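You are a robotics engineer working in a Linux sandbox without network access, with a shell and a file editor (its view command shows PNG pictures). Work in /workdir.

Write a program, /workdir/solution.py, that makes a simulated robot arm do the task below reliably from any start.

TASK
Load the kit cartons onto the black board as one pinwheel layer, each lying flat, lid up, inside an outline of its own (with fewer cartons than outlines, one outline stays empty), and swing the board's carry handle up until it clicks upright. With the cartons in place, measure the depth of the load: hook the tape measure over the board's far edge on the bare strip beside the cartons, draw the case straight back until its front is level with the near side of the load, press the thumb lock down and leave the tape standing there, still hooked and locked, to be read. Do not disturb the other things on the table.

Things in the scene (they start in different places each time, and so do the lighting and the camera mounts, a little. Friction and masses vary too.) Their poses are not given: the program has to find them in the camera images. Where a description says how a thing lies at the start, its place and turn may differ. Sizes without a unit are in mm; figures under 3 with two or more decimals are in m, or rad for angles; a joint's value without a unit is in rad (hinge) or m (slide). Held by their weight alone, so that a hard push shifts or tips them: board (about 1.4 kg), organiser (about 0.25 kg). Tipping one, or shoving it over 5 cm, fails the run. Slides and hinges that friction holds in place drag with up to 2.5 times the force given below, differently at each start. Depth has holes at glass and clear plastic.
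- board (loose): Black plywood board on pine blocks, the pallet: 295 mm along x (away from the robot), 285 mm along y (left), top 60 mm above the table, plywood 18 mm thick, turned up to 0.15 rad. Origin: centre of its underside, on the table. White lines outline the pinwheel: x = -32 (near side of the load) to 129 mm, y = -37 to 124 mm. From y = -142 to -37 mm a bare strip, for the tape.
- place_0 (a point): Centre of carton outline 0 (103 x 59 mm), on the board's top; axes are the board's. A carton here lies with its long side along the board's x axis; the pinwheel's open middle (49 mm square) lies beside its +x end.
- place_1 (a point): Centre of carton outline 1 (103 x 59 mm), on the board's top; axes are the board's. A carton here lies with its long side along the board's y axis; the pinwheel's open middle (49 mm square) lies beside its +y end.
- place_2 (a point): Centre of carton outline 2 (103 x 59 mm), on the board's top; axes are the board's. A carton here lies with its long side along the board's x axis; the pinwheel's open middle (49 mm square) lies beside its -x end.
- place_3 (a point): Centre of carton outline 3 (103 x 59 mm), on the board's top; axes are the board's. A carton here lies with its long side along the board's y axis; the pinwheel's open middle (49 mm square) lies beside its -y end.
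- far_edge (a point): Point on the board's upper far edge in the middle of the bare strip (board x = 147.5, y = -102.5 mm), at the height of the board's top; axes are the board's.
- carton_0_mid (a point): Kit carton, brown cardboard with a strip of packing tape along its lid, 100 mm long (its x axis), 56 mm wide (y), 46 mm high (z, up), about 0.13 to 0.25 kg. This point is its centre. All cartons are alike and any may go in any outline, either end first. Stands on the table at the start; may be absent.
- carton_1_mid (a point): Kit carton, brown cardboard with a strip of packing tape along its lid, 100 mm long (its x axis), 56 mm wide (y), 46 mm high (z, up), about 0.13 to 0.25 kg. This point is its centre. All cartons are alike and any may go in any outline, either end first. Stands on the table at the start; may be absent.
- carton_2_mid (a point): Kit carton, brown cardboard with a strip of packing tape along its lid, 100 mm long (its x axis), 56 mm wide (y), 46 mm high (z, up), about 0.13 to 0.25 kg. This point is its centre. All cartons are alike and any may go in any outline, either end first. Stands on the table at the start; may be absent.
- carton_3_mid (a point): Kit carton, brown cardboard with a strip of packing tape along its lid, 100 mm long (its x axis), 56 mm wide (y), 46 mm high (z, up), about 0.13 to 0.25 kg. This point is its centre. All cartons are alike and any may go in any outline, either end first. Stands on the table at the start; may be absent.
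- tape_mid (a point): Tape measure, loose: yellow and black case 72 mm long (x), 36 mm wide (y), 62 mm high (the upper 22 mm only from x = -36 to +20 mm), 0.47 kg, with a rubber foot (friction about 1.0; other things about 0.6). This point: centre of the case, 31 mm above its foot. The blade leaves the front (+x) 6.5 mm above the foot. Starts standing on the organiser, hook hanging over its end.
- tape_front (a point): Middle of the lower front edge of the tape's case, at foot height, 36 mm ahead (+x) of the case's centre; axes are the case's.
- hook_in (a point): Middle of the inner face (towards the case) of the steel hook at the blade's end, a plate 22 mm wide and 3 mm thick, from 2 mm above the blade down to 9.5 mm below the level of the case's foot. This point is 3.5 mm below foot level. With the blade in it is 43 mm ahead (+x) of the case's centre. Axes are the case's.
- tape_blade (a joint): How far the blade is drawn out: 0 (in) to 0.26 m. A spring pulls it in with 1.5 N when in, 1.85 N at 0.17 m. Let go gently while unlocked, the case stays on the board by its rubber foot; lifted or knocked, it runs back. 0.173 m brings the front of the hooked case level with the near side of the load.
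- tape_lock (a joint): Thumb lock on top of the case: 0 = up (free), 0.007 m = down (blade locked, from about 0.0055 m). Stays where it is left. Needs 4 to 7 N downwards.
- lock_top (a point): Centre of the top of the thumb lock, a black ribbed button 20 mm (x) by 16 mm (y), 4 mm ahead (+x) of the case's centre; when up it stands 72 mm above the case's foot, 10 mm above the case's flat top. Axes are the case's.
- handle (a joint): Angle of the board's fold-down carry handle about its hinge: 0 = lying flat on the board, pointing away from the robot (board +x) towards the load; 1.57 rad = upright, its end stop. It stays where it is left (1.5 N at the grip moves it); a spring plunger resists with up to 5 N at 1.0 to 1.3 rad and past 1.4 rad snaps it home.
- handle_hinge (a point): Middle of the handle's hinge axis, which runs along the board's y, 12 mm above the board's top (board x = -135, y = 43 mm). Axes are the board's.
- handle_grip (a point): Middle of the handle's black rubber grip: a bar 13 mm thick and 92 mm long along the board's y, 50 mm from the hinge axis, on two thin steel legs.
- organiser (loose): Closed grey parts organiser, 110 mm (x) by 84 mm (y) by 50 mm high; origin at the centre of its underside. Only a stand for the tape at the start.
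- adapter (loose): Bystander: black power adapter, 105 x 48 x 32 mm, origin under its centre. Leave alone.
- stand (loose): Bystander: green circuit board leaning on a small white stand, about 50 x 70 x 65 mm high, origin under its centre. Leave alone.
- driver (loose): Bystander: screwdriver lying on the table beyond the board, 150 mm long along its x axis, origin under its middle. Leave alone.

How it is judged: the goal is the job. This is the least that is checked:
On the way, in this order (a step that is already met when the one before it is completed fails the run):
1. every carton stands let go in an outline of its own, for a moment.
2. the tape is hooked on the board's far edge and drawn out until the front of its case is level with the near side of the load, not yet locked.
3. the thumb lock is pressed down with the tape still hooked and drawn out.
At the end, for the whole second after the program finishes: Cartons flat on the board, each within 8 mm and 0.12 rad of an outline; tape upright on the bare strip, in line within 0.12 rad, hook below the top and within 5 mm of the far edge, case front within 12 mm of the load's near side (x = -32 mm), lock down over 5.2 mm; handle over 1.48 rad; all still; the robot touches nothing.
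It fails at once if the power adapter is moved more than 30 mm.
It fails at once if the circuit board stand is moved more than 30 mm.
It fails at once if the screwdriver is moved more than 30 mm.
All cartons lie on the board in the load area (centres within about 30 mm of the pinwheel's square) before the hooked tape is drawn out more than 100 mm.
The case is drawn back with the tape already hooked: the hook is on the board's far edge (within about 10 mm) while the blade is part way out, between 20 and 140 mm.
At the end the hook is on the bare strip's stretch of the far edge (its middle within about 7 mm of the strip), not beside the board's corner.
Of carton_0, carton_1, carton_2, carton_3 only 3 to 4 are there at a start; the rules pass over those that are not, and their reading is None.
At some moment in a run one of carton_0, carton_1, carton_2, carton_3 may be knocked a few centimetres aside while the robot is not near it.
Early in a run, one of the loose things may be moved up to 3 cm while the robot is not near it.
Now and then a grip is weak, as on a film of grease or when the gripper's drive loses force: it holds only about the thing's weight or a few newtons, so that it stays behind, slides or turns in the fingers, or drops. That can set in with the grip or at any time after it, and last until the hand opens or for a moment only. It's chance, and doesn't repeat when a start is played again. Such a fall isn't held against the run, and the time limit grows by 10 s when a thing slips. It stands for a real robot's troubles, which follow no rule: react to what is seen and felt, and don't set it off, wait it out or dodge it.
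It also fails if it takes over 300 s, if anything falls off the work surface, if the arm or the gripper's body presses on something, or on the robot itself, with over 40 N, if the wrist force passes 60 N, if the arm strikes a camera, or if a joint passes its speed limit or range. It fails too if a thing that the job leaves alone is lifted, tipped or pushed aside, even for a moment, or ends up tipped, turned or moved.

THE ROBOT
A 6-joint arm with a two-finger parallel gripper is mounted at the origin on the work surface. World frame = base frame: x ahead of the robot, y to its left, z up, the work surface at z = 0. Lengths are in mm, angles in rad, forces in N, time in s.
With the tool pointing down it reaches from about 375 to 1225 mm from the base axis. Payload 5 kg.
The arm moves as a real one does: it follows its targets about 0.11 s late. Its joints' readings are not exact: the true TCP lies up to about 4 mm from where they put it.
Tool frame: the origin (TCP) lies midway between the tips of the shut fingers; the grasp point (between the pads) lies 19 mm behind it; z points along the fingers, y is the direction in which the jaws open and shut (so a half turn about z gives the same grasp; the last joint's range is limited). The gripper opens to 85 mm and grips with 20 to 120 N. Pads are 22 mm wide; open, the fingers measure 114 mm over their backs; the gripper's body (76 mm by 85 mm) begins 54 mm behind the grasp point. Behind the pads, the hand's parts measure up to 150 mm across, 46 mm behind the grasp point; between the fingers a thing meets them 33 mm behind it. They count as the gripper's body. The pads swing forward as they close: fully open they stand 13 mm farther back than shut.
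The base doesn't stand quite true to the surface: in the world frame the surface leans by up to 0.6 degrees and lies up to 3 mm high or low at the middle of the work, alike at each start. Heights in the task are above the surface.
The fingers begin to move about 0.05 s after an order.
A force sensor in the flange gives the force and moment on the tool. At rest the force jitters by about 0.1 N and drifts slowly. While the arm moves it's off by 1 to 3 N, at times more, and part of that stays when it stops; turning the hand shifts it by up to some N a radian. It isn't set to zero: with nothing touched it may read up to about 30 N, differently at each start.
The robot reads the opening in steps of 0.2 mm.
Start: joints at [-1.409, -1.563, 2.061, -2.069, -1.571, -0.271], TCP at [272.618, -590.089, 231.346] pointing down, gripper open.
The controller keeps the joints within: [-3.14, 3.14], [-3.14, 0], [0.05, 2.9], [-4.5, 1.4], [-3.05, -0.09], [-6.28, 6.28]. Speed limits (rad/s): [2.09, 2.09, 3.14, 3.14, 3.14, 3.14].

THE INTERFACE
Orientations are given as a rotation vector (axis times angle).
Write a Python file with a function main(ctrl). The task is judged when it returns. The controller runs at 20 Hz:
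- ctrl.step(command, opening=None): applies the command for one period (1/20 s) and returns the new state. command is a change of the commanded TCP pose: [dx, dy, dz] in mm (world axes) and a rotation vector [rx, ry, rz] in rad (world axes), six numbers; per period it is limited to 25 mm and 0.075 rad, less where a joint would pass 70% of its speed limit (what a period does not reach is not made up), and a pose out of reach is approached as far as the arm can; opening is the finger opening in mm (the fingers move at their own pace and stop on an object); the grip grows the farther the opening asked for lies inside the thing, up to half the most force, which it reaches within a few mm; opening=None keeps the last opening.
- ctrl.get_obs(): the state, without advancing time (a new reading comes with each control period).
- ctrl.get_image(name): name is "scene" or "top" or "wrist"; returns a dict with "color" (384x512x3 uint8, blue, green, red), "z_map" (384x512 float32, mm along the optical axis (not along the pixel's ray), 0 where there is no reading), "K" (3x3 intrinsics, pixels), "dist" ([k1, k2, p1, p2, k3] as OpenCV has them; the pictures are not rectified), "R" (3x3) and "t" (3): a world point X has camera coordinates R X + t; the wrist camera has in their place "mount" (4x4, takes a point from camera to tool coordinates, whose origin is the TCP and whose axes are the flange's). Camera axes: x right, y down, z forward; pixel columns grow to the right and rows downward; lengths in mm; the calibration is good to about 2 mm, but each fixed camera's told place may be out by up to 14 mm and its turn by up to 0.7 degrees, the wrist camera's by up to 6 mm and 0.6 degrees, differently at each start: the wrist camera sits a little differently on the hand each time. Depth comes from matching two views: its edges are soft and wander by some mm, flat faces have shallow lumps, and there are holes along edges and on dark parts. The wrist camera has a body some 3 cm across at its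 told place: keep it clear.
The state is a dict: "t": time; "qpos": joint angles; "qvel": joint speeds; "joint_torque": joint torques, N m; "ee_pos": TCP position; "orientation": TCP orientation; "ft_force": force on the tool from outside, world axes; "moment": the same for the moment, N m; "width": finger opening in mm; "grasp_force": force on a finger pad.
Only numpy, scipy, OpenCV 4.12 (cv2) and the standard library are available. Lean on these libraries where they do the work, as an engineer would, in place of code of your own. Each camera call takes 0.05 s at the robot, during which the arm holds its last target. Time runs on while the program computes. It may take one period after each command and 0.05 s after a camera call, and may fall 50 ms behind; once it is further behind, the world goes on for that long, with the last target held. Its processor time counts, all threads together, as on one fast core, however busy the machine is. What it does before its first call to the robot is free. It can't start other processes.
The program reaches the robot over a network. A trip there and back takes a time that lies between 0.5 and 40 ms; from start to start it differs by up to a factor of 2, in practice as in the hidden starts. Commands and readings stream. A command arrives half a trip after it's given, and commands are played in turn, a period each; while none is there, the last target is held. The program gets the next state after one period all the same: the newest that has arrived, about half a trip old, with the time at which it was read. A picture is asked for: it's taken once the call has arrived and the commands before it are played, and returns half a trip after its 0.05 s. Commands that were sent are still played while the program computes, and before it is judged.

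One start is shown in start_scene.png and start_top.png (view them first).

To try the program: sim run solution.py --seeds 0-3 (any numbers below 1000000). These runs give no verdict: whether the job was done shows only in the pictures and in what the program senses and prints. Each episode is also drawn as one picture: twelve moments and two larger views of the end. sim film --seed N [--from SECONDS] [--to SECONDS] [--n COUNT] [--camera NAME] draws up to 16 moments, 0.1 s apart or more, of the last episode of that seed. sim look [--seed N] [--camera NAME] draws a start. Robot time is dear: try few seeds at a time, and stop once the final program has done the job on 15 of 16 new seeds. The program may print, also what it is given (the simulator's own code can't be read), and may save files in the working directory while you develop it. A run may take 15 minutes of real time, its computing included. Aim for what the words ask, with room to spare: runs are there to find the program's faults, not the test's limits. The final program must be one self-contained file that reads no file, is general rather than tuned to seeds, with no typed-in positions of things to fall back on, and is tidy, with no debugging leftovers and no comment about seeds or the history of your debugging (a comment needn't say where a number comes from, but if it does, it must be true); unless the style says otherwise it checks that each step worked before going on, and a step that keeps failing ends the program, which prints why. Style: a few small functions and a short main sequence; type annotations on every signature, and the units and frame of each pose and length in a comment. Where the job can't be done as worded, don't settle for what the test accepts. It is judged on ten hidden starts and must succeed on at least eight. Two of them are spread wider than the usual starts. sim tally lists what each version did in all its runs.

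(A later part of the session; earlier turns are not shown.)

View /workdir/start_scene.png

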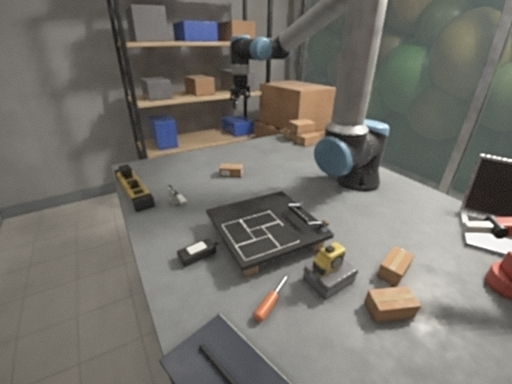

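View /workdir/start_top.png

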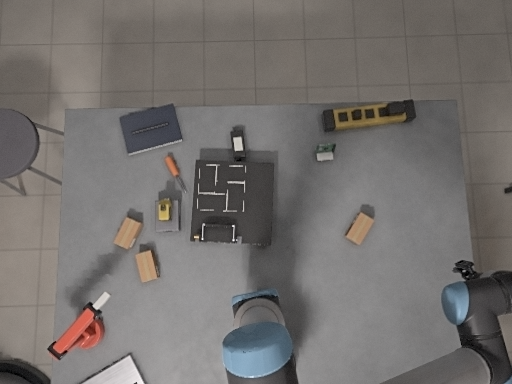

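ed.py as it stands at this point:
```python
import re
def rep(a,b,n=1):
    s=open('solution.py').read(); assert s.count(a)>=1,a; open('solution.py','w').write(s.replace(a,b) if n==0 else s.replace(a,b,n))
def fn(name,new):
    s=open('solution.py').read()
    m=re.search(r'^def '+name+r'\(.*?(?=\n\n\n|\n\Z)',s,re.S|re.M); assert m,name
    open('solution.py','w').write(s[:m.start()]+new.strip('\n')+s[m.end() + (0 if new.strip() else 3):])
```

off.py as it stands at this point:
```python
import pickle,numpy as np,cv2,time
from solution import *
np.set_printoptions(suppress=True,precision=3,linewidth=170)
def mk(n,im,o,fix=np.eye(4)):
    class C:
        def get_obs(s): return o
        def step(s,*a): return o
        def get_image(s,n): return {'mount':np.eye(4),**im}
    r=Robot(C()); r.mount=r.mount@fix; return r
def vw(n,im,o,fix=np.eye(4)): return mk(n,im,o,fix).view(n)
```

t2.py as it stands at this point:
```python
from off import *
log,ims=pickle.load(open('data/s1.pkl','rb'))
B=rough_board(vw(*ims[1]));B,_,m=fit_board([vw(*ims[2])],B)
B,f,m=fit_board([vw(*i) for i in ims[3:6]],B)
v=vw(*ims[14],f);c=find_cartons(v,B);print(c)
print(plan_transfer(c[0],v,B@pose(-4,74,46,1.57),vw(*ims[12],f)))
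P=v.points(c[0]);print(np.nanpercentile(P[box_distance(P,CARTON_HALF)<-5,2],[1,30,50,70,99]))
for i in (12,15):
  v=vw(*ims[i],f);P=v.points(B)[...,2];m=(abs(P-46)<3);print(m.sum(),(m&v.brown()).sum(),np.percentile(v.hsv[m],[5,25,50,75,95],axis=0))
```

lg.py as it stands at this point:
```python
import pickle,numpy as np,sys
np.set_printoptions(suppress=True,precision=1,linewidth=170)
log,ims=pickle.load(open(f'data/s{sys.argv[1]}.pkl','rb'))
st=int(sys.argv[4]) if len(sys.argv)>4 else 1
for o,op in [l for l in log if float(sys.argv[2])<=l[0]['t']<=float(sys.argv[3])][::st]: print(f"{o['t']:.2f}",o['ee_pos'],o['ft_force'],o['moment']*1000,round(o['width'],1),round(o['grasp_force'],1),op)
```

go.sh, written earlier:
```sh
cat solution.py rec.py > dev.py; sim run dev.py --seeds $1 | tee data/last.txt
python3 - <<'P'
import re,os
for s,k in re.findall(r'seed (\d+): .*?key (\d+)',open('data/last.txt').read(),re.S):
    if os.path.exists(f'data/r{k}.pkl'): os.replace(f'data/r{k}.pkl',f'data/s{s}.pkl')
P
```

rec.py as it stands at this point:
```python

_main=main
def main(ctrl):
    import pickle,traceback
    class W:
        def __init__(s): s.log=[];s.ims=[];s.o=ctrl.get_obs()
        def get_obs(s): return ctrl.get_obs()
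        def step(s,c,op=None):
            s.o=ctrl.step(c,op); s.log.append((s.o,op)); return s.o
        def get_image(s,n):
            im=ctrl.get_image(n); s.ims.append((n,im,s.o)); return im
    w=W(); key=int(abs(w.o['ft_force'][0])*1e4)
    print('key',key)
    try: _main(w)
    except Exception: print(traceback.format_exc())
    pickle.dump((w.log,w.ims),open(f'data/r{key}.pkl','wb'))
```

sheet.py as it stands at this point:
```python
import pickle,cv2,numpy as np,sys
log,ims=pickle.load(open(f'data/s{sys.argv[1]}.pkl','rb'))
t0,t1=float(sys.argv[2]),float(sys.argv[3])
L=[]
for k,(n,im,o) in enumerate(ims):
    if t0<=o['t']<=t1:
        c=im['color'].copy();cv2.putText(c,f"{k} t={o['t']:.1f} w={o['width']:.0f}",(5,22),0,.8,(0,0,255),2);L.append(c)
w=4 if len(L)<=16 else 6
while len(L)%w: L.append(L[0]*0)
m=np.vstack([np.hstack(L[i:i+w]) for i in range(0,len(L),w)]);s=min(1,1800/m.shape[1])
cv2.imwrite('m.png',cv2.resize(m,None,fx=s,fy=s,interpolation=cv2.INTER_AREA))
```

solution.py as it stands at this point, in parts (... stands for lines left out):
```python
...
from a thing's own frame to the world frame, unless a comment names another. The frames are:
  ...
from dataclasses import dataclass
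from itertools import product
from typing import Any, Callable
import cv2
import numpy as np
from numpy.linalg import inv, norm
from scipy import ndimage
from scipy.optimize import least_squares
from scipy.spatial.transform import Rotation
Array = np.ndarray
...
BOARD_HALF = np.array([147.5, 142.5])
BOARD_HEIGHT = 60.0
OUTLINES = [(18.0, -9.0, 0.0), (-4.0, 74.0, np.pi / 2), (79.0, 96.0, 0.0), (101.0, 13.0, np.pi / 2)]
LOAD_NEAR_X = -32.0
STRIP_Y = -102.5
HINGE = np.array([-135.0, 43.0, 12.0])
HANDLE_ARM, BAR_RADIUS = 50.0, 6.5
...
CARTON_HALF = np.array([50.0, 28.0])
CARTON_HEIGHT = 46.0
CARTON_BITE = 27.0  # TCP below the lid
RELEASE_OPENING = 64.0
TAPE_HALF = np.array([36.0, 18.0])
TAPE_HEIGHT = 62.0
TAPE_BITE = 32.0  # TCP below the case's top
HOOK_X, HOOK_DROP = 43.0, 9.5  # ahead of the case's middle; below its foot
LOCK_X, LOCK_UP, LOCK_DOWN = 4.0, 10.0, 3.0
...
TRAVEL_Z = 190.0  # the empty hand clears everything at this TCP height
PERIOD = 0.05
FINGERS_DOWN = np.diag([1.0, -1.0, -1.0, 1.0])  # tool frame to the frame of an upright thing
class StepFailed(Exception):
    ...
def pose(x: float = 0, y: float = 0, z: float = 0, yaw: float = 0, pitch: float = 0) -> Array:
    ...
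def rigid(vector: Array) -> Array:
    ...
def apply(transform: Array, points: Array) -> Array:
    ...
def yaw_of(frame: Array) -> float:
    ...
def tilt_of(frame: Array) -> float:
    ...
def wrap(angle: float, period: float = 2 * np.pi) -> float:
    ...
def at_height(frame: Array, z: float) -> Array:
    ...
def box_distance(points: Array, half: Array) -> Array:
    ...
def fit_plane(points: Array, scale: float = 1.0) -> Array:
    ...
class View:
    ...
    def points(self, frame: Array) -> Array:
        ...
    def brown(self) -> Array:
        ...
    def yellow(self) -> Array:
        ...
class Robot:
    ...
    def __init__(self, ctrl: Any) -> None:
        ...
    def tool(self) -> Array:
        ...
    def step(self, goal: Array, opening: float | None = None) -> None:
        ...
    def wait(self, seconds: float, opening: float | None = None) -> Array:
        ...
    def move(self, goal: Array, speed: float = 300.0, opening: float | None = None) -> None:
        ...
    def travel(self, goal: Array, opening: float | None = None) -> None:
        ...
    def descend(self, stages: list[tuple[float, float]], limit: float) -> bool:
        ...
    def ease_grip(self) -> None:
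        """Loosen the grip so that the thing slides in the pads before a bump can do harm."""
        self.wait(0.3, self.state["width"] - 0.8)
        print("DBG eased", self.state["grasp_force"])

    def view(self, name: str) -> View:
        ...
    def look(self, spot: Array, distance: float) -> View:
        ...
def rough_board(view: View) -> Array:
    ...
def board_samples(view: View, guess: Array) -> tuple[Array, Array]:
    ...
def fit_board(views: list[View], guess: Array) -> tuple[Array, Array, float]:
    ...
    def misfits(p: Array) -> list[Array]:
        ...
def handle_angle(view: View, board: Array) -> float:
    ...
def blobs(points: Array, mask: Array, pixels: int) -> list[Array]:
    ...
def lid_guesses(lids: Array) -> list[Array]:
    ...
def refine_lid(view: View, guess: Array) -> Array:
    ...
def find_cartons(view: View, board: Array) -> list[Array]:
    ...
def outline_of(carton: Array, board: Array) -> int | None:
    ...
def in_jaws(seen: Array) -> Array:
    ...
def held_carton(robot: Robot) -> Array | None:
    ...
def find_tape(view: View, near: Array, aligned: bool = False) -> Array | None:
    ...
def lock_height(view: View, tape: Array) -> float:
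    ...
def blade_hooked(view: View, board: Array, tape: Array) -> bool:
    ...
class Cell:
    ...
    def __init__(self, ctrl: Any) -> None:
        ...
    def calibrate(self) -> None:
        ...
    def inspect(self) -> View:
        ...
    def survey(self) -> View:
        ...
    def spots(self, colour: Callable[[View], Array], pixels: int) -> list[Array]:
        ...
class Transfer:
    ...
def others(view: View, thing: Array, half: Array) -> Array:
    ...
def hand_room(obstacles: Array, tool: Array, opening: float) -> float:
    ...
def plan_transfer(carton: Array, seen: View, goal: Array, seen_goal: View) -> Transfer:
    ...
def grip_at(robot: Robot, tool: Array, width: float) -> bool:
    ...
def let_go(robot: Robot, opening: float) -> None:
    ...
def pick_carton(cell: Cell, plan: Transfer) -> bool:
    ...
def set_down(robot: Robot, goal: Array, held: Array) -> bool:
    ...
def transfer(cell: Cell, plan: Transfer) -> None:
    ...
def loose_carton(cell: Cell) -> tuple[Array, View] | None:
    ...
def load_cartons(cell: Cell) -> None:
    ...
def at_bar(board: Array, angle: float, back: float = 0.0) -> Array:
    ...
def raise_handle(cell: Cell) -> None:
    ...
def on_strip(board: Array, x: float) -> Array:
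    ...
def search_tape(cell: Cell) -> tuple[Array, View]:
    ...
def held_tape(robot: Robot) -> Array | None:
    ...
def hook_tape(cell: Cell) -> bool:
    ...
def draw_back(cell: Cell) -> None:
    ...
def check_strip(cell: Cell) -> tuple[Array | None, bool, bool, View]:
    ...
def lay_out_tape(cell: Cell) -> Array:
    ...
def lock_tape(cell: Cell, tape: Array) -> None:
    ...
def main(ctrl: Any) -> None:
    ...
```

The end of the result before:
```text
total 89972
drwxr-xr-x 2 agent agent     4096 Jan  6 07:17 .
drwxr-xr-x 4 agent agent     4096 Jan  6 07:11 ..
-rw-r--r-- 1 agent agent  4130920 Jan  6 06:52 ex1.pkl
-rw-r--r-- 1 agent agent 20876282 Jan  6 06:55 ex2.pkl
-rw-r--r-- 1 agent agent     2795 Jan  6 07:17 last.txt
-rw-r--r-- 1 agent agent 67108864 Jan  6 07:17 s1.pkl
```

```bash
cd /workdir; rm data/s1.pkl; python3 - <<'E'
from ed import *
s=open('rec.py').read()
s=s.replace("    pickle.dump((w.log,w.ims)","""    for n,im,o in w.ims:
        im['color']=cv2.imencode('.png',im['color'])[1]; im['z_map']=cv2.imencode('.png',np.clip(im['z_map']*10,0,65000).astype(np.uint16))[1]
    pickle.dump((w.log,w.ims)""").replace("s.ims.append((n,im,s.o))","s.ims.append((n,dict(im),s.o))")
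s=s.replace("    w=W();","    import builtins\n    globals()['print']=lambda *a: builtins.print(f\"{w.o['t']:.0f}\",*a)\n    w=W();")
open('rec.py','w').write(s)
open('ld.py','w').write('''import pickle,cv2,numpy as np
def load(s):
    log,ims=pickle.load(open(f'data/s{s}.pkl','rb'))
    for n,im,o in ims: im['color']=cv2.imdecode(im['color'],-1); im['z_map']=cv2.imdecode(im['z_map'],-1).astype(np.float32)/10
    return log,ims
''')
s=open('sheet.py').read().replace("log,ims=pickle.load(open(f'data/s{sys.argv[1]}.pkl','rb'))","from ld import load\nlog,ims=load(sys.argv[1])");open('sheet.py','w').write(s)
open('off.py','a').write('from ld import load\n')
rep('''        self.wait(0.3, self.state["width"] - 0.8)
''','''        for opening in self.state["width"] + np.arange(-1.5, 1.5, 0.15):
            self.wait(0.15, opening)
            print("DBG e", round(opening, 2), self.state["width"], round(self.state["grasp_force"], 1))
            if self.state["grasp_force"] < 30:
                break
        self.wait(0.3)
''')
E
bash go.sh 2
```

```text
seed 2: ran (136.34 s, 4.57 s of it while the program computed)
  peaks (forces smoothed over 0.04 s; joint_speed as a share of its limit): {'wrist_N': 20.55, 'joint_speed': 0.45}
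  printed:
    0 key 4924
    11 DBG cal [544.   57.8  62.1] [-1.1 -4.7 -1. ] 1.240065956465554
    13 DBG 13.1 [544.3  58.   62. ] []
    20 DBG room 15.3 72 0.0
    22 DBG recheck [ 0.6  0.7 -0.1] 0.005
    28 DBG held [ 0.4 -0.1 26.6] [ 0.002 -0.001  0.   ]
    30 DBG held [ 0.5  0.4 26.6] [-0.    -0.002  0.   ]
    30 DBG e 53.56 55.056 63.9
    31 DBG e 53.71 55.056 63.9
    31 DBG e 53.86 55.056 63.9
    31 DBG e 54.01 55.056 63.9
    31 DBG e 54.16 55.056 63.9
    31 DBG e 54.31 55.056 63.9
    31 DBG e 54.46 55.056 63.9
    31 DBG e 54.61 55.056 63.9
    32 DBG e 54.76 55.056 63.2
    32 DBG e 54.91 55.056 55.6
    32 DBG e 55.06 55.278 48.0
    32 DBG e 55.21 55.278 40.4
    32 DBG e 55.36 55.5 32.8
    32 DBG e 55.51 55.5 25.2
    33 DBG eased 25.13838440179825
    36 DBG set down True 0.2
    39 DBG 39.2 [544.3  58.3  62.1] [([17.0, -9.1, 46.2], 0.007)]
    45 DBG room 32.2 72 0.0
    48 DBG recheck [-0.3  0.7 -0.5] -0.001
    53 DBG held [ 0.6  0.3 26.5] [0.003 0.002 0.   ]
    56 DBG held [ 0.6  0.1 26.7] [0.002 0.002 0.   ]
    57 DBG e 54.0 54.834 69.5
    57 DBG e 54.15 54.834 69.5
    57 DBG e 54.3 54.834 69.5
    57 DBG e 54.45 54.834 69.5
    57 DBG e 54.6 54.834 69.5
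    57 DBG e 54.75 55.056 63.3
    58 DBG e 54.9 55.056 55.7
    58 DBG e 55.05 55.278 48.2
    58 DBG e 55.2 55.278 40.6
    58 DBG e 55.35 55.5 33.0
    58 DBG e 55.5 55.5 25.4
    59 DBG eased 25.343993604183197
    62 DBG set down True 0.5
    66 DBG 66.2 [544.4  57.8  62. ] [([17.2, -8.9, 46.3], -0.0), ([-4.7, 72.8, 46.2], 0.008)]
    74 DBG room 35.5 72 0.0
    77 DBG recheck [ 0.6  0.6 -0.1] 0.001
    82 DBG held [ 0.3 -0.  26.5] [ 0.002 -0.002  0.   ]
    84 DBG held [ 0.4 -0.1 26.5] [ 0.001 -0.002  0.   ]
    84 DBG e 53.56 55.056 63.5
    84 DBG e 53.71 55.056 63.5
    84 DBG e 53.86 55.056 63.5
    85 DBG e 54.01 55.056 63.5
    85 DBG e 54.16 55.056 63.5
    85 DBG e 54.31 55.056 63.5
    85 DBG e 54.46 55.056 63.5
    85 DBG e 54.61 55.056 63.5
    85 DBG e 54.76 55.056 62.8
    85 DBG e 54.91 55.056 55.3
    86 DBG e 55.06 55.278 47.7
    86 DBG e 55.21 55.278 40.2
    86 DBG e 55.36 55.5 32.6
    86 DBG e 55.51 55.5 25.0
    86 DBG eased 24.953700006008148
    90 DBG set down True 0.5
    93 DBG 93.0 [544.4  57.9  62.1] [([17.1, -8.7, 46.2], 0.003), ([77.6, 94.6, 46.1], 0.006), ([-4.6, 73.3, 46.0], 0.008)]
    101 DBG room 8.8 72 -24.0
    103 DBG recheck [ 0.2  0.6 -0.1] 0.001
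    108 DBG held [24.5  0.2 26.4] [-0.002 -0.001  0.   ]
    111 DBG held [24.5  0.2 26.4] [ 0.001 -0.001  0.   ]
    112 DBG e 53.56 55.056 63.4
    112 DBG e 53.71 55.056 63.4
    112 DBG e 53.86 55.056 63.4
    112 DBG e 54.01 55.056 63.4
    112 DBG e 54.16 55.056 63.4
    113 DBG e 54.31 55.056 63.4
    113 DBG e 54.46 55.056 63.4
    113 DBG e 54.61 55.056 63.4
    113 DBG e 54.76 55.056 62.7
    113 DBG e 54.91 55.056 55.3
    113 DBG e 55.06 55.278 47.7
    113 DBG e 55.21 55.278 40.2
    114 DBG e 55.36 55.5 32.7
    114 DBG e 55.51 55.5 25.1
    114 DBG eased 25.09789377450943
    118 DBG set down True 0.1
    122 DBG 121.9 [544.2  57.8  62.1] [([16.9, -8.6, 46.1], 0.008), ([77.4, 94.7, 46.2], 0.013), ([-4.7, 73.2, 46.1], 0.014), ([100.1, 13.5, 46.1], 0.003)]
    135 stopped: a carton does not lie flat
seed 2 drawn, picture: /workdir/pics/film_6_2.png
1 run
```

```bash
cd /workdir; python3 sheet.py 2 118 140; cat > t2.py <<'E'
from off import *
log,ims=load(2)
for i in ims:
  if i[0]=='top':
    v=vw(*i);B=rough_board(vw(*ims[1]));P=v.points(B)
    reach = box_distance(v.points(pose(520)), np.array([360, 680])) < 0
    m=v.brown()&reach&(P[...,2]>-32)&(P[...,2]<110);l,n=ndimage.label(m)
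    print(round(i[2]['t']),[(int((l==k).sum()),np.median(P[l==k],0).round().tolist(),np.median(v.hsv[l==k],0).tolist()) for k in range(1,n+1) if (l==k).sum()>60])
E
python3 t2.py; python3 lg.py 2 21.5 28 4
```

View /workdir/m.png

```text
0 [(376, [364.0, -368.0, -17.0], [18.0, 119.0, 176.0]), (393, [27.0, 267.0, -14.0], [15.0, 86.0, 165.0]), (333, [34.0, -247.0, 40.0], [21.0, 94.0, 128.0]), (420, [54.0, -424.0, -16.0], [15.0, 86.0, 162.0]), (417, [-80.0, 291.0, -15.0], [15.0, 88.0, 167.0]), (67, [-132.0, 122.0, 6.0], [15.0, 59.0, 69.0]), (436, [-216.0, 228.0, -17.0], [15.0, 86.0, 172.0])]
14 [(367, [364.0, -369.0, -16.0], [18.0, 117.0, 182.0]), (396, [28.0, 268.0, -15.0], [15.0, 90.0, 136.0]), (315, [34.0, -246.0, 39.0], [21.0, 95.0, 137.0]), (431, [55.0, -422.0, -15.0], [15.0, 86.0, 167.0]), (408, [-81.0, 291.0, -16.0], [15.0, 89.0, 154.0]), (62, [-132.0, 122.0, 7.0], [15.0, 63.0, 70.5]), (425, [-216.0, 229.0, -17.0], [14.0, 87.0, 159.0])]
40 [(364, [365.0, -368.0, -16.0], [18.0, 117.0, 181.0]), (328, [36.0, -247.0, 41.0], [21.0, 93.0, 134.0]), (418, [56.0, -422.0, -15.0], [15.0, 86.0, 167.0]), (417, [-81.0, 289.0, -14.0], [15.0, 89.0, 154.0]), (451, [-214.0, 229.0, -16.0], [14.0, 86.0, 159.0])]
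67 [(354, [364.0, -365.0, -17.0], [18.0, 118.0, 181.0]), (330, [-10.0, 103.0, 41.0], [14.0, 82.0, 131.0]), (330, [34.0, -248.0, 42.0], [21.0, 94.0, 133.0]), (410, [-81.0, 292.0, -14.0], [15.0, 89.0, 154.0]), (464, [-239.0, 251.0, -17.0], [15.0, 85.0, 168.0])]
94 [(329, [361.0, -355.0, -17.0], [18.0, 118.0, 182.0]), (877, [53.0, 96.0, 42.0], [14.0, 89.0, 129.0]), (318, [34.0, -246.0, 42.0], [21.0, 93.0, 134.0]), (457, [-238.0, 251.0, -16.0], [15.0, 85.0, 168.0])]
123 [(356, [364.0, -366.0, -17.0], [18.0, 117.0, 179.5]), (1386, [83.0, 77.0, 42.0], [14.0, 89.0, 131.0]), (331, [35.0, -247.0, 40.0], [21.0, 94.0, 133.0])]
130 [(383, [363.0, -367.0, -16.0], [18.0, 119.0, 174.0]), (2426, [43.0, 49.0, 42.0], [14.0, 87.0, 150.0]), (341, [35.0, -247.0, 40.0], [21.0, 93.0, 126.0]), (69, [-132.0, 120.0, 7.0], [14.0, 58.0, 67.0])]
21.53 [610.5 322.3 190.1] [ -1.5  -2.6 -17.1] [254.7 141.6 -45.5] 71.9 0.0 None
21.73 [611.  322.7 174.9] [ -2.1  -2.6 -15.5] [223.2 146.3 -49. ] 71.9 0.0 None
21.93 [610.8 322.6 139. ] [ -1.3  -3.7 -17.9] [237.3 153.4 -47.8] 71.9 0.0 None
22.13 [610.4 322.5 114. ] [ -1.7  -2.8 -17.7] [215.7 152.9 -38.2] 71.9 0.0 None
22.33 [610.6 322.6 111.7] [ -1.4  -2.4 -17.2] [231.6 144.1 -35.1] 71.9 0.0 None
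22.97 [610.8 322.6 110.9] [ -2.1  -2.6 -16.7] [233.5 141.4 -45.1] 71.9 0.0 None
23.17 [610.9 323.   93.3] [ -1.6  -2.7 -17.1] [230.  146.8 -40.4] 71.9 0.0 None
23.37 [610.5 323.3  66.9] [ -1.5  -2.  -17.4] [231.9 144.8 -45.1] 71.9 0.0 None
23.57 [610.4 323.4  57.8] [ -1.5  -2.9 -17.2] [230.7 146.4 -44.4] 71.9 0.0 None
23.77 [610.5 323.5  57.7] [ -1.9  -2.6 -17.1] [219.6 150.9 -42.1] 71.9 0.0 None
23.97 [610.6 323.5  56. ] [ -1.8  -2.7 -17.6] [228.1 151.3 -40.8] 71.9 0.0 None
24.17 [610.5 323.5  53.1] [ -1.1  -2.3 -17.3] [225.5 147.2 -41.7] 71.9 0.0 None
24.37 [610.5 323.5  50.1] [ -1.6  -3.1 -17.3] [231.5 149.5 -48.8] 71.9 0.0 None
24.57 [610.6 323.5  47.2] [ -1.3  -3.1 -17. ] [226.1 149.2 -48.7] 71.9 0.0 None
24.77 [610.5 323.5  44.2] [ -1.9  -2.6 -17.5] [231.1 149.1 -50.9] 71.9 0.0 None
24.97 [610.5 323.5  41.2] [ -1.4  -2.5 -17.4] [231.4 159.5 -47.2] 71.9 0.0 None
25.17 [610.6 323.5  38.2] [ -1.   -2.5 -17.5] [232.5 155.1 -42.3] 71.9 0.0 None
25.37 [610.6 323.5  31.9] [ -1.9  -2.7 -17.4] [232.2 147.7 -43.9] 71.9 0.0 None
25.57 [610.6 323.5  24.8] [ -1.6  -2.6 -16.8] [228.9 150.2 -52.4] 71.9 0.0 None
25.77 [610.5 323.5  21.7] [ -1.4  -2.8 -17.7] [232.  146.4 -46.2] 71.9 0.0 41.0
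25.97 [610.8 323.6  22. ] [ -2.3  -2.5 -16.4] [353.6 417.8 -42.3] 55.1 64.1 41.0
26.17 [610.8 323.5  22. ] [ -1.7  -3.1 -13.1] [237.9 358.9 -34.4] 55.1 64.6 41.0
26.37 [610.5 323.5  22.4] [ -1.9  -2.8 -20. ] [231.9 165.9 -48.3] 55.1 63.9 None
26.57 [610.2 323.4  36. ] [ -1.5  -3.7 -20.6] [244.9 158.  -43.3] 55.1 63.9 None
26.77 [610.4 323.4  66.3] [ -1.3  -2.8 -19. ] [239.9 154.  -43.3] 55.1 63.9 None
26.97 [610.6 323.5 103.6] [ -2.5  -3.4 -20.1] [244.2 151.6 -48.8] 55.1 63.9 None
27.17 [610.7 323.5 137.8] [ -1.3  -2.9 -18.8] [238.  147.6 -46.7] 55.1 63.9 None
27.37 [610.7 323.5 158.6] [ -2.4  -1.6 -18.8] [240.2 155.7 -44.3] 55.1 63.9 None
27.57 [610.5 323.5 161.9] [ -1.5  -3.4 -19.5] [243.1 160.  -38.4] 55.1 63.9 None
27.85 [610.5 323.3 161.8] [ -1.6  -3.1 -19.2] [266.9 146.1 -46.2] 55.1 63.9 None
```

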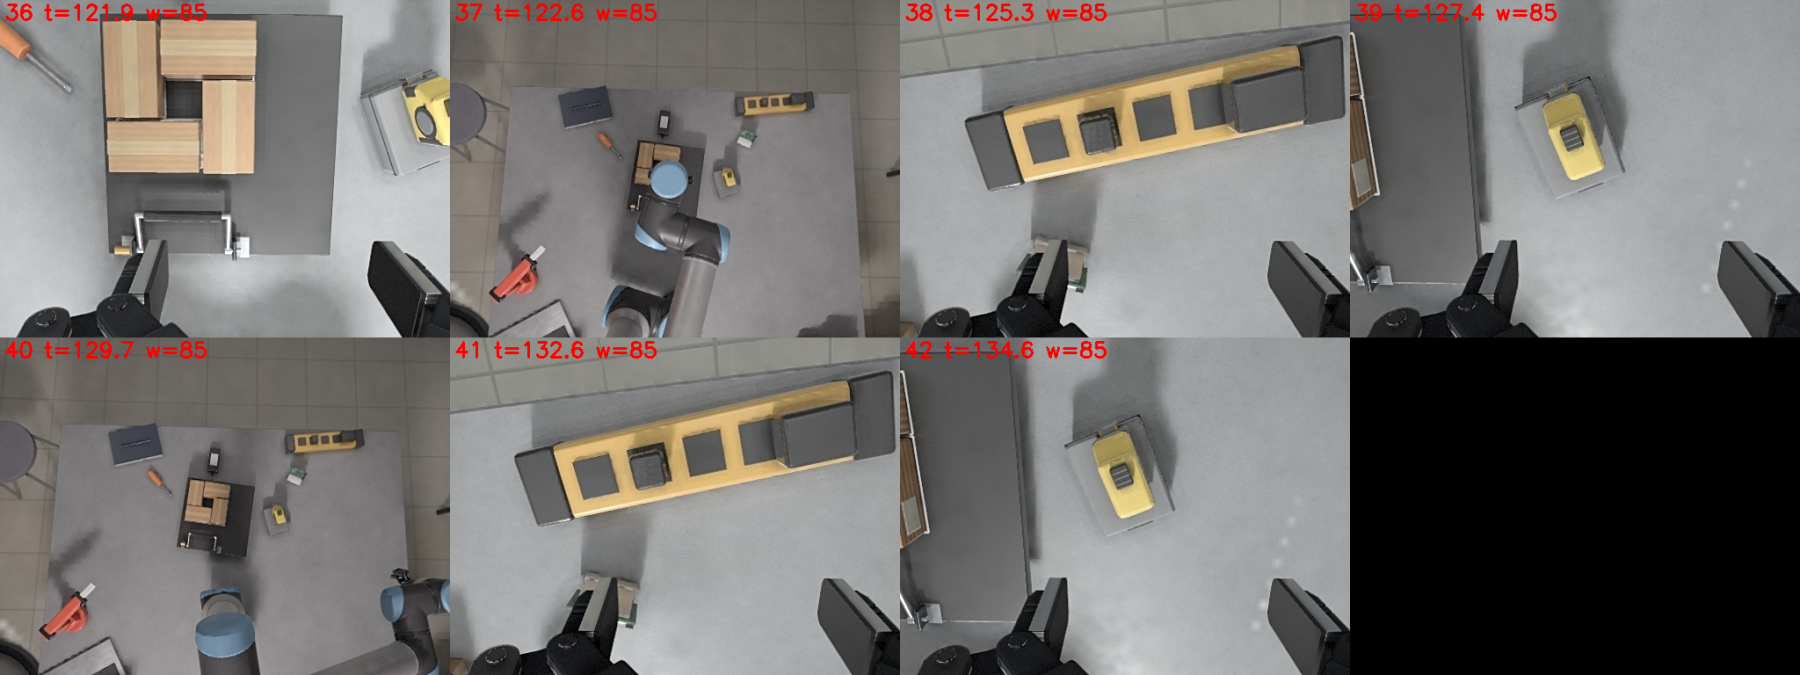

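```bash
cd /workdir; for s in $(seq 7 26); do sim look --seed $s --camera top; done | awk '{print $2}' > l.txt; python3 -c "
import cv2,numpy as np
from scipy import ndimage as ni
im=[cv2.imread(f.strip()) for f in open('l.txt')]
for s,i in enumerate(im,7):
    h=cv2.cvtColor(i,cv2.COLOR_BGR2HSV);m=cv2.inRange(h,(7,40,40),(38,255,255))>0;m[:95]=0;m[:,:90]=0;m[:,460:]=0;m[330:]=0
    m=ni.binary_opening(m,np.ones((6,6)));l,n=ni.label(m)
    print(s,[(int((l==k).sum()),*np.median(h[l==k],0).astype(int).tolist()) for k in range(1,n+1)])
c=[i[90:320,80:440] for i in im]
cv2.imwrite('m.png',np.vstack([np.hstack(c[i:i+5]) for i in range(0,20,5)]))"
```

View /workdir/m.png

```text
7 [(161, 10, 115, 133), (1497, 19, 102, 123), (512, 15, 81, 147), (290, 23, 86, 135), (535, 15, 81, 160), (571, 15, 79, 164), (538, 15, 79, 159)]
8 [(150, 13, 112, 100), (1527, 21, 101, 124), (209, 10, 109, 143), (366, 25, 89, 143), (545, 15, 83, 156), (546, 15, 84, 160), (582, 14, 84, 155), (36, 17, 62, 91)]
9 [(1637, 18, 106, 110), (246, 10, 105, 152), (668, 14, 85, 166), (343, 20, 96, 135), (634, 14, 86, 182), (651, 14, 85, 188), (36, 17, 60, 120), (637, 14, 85, 175)]
10 [(1497, 22, 102, 116), (161, 8, 114, 152), (321, 26, 87, 122), (520, 13, 79, 142), (557, 13, 78, 141), (501, 14, 77, 150)]
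11 [(1655, 19, 102, 133), (216, 10, 110, 155), (595, 15, 88, 153), (586, 15, 88, 182), (602, 15, 85, 182), (590, 15, 85, 172), (335, 26, 93, 134)]
12 [(1566, 21, 104, 136), (211, 10, 99, 154), (535, 14, 82, 156), (530, 14, 80, 165), (612, 14, 86, 150), (542, 14, 85, 131), (384, 25, 93, 124)]
13 [(1491, 19, 97, 101), (199, 10, 99, 144), (512, 14, 77, 159), (521, 14, 82, 108), (540, 14, 76, 162), (551, 14, 78, 161), (344, 23, 92, 123)]
14 [(1557, 19, 112, 109), (221, 9, 111, 142), (310, 21, 95, 129), (619, 14, 81, 163), (595, 14, 81, 168), (588, 14, 82, 151)]
15 [(1636, 22, 102, 133), (216, 9, 99, 160), (551, 15, 76, 177), (380, 25, 90, 125), (564, 15, 78, 158), (553, 15, 76, 180), (554, 15, 74, 181)]
16 [(1546, 21, 110, 131), (207, 9, 105, 156), (547, 16, 84, 160), (550, 16, 84, 178), (327, 26, 92, 124), (599, 16, 83, 148), (585, 16, 80, 185)]
17 [(1561, 19, 93, 114), (136, 8, 112, 121), (483, 15, 79, 106), (312, 22, 88, 128), (520, 15, 75, 165), (564, 15, 74, 158)]
18 [(1555, 22, 106, 112), (217, 10, 105, 150), (579, 15, 78, 180), (520, 15, 87, 116), (292, 25, 90, 138), (571, 15, 81, 163), (568, 15, 78, 192)]
19 [(1466, 19, 101, 108), (201, 8, 106, 145), (330, 20, 96, 124), (517, 15, 77, 152), (549, 15, 80, 153), (561, 15, 76, 153), (48, 17, 54, 82), (564, 15, 75, 158)]
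20 [(1551, 19, 88, 118), (172, 10, 115, 159), (308, 21, 79, 123), (568, 14, 80, 162), (546, 14, 79, 168), (557, 14, 75, 177)]
21 [(1606, 18, 107, 116), (211, 9, 101, 152), (341, 20, 87, 126), (574, 14, 80, 165), (591, 14, 76, 165), (42, 15, 58, 84), (579, 14, 80, 171)]
22 [(1607, 18, 103, 155), (563, 14, 80, 151), (530, 14, 78, 170), (195, 10, 109, 156), (559, 14, 84, 131), (356, 22, 91, 143), (556, 14, 75, 206)]
23 [(1577, 20, 100, 141), (199, 9, 111, 109), (566, 14, 84, 160), (525, 14, 84, 145), (539, 14, 82, 173), (320, 22, 92, 128), (580, 14, 85, 179)]
24 [(1499, 19, 106, 102), (199, 10, 115, 153), (586, 13, 85, 178), (276, 22, 92, 138), (611, 13, 85, 180), (595, 13, 82, 180), (589, 13, 86, 186)]
25 [(1502, 19, 97, 133), (174, 8, 104, 173), (283, 19, 86, 119), (539, 15, 75, 192), (511, 15, 74, 192), (546, 15, 79, 133)]
26 [(1540, 17, 103, 113), (215, 10, 104, 142), (518, 14, 80, 162), (354, 26, 85, 145), (579, 14, 80, 163), (520, 14, 79, 168), (544, 14, 78, 162)]
```

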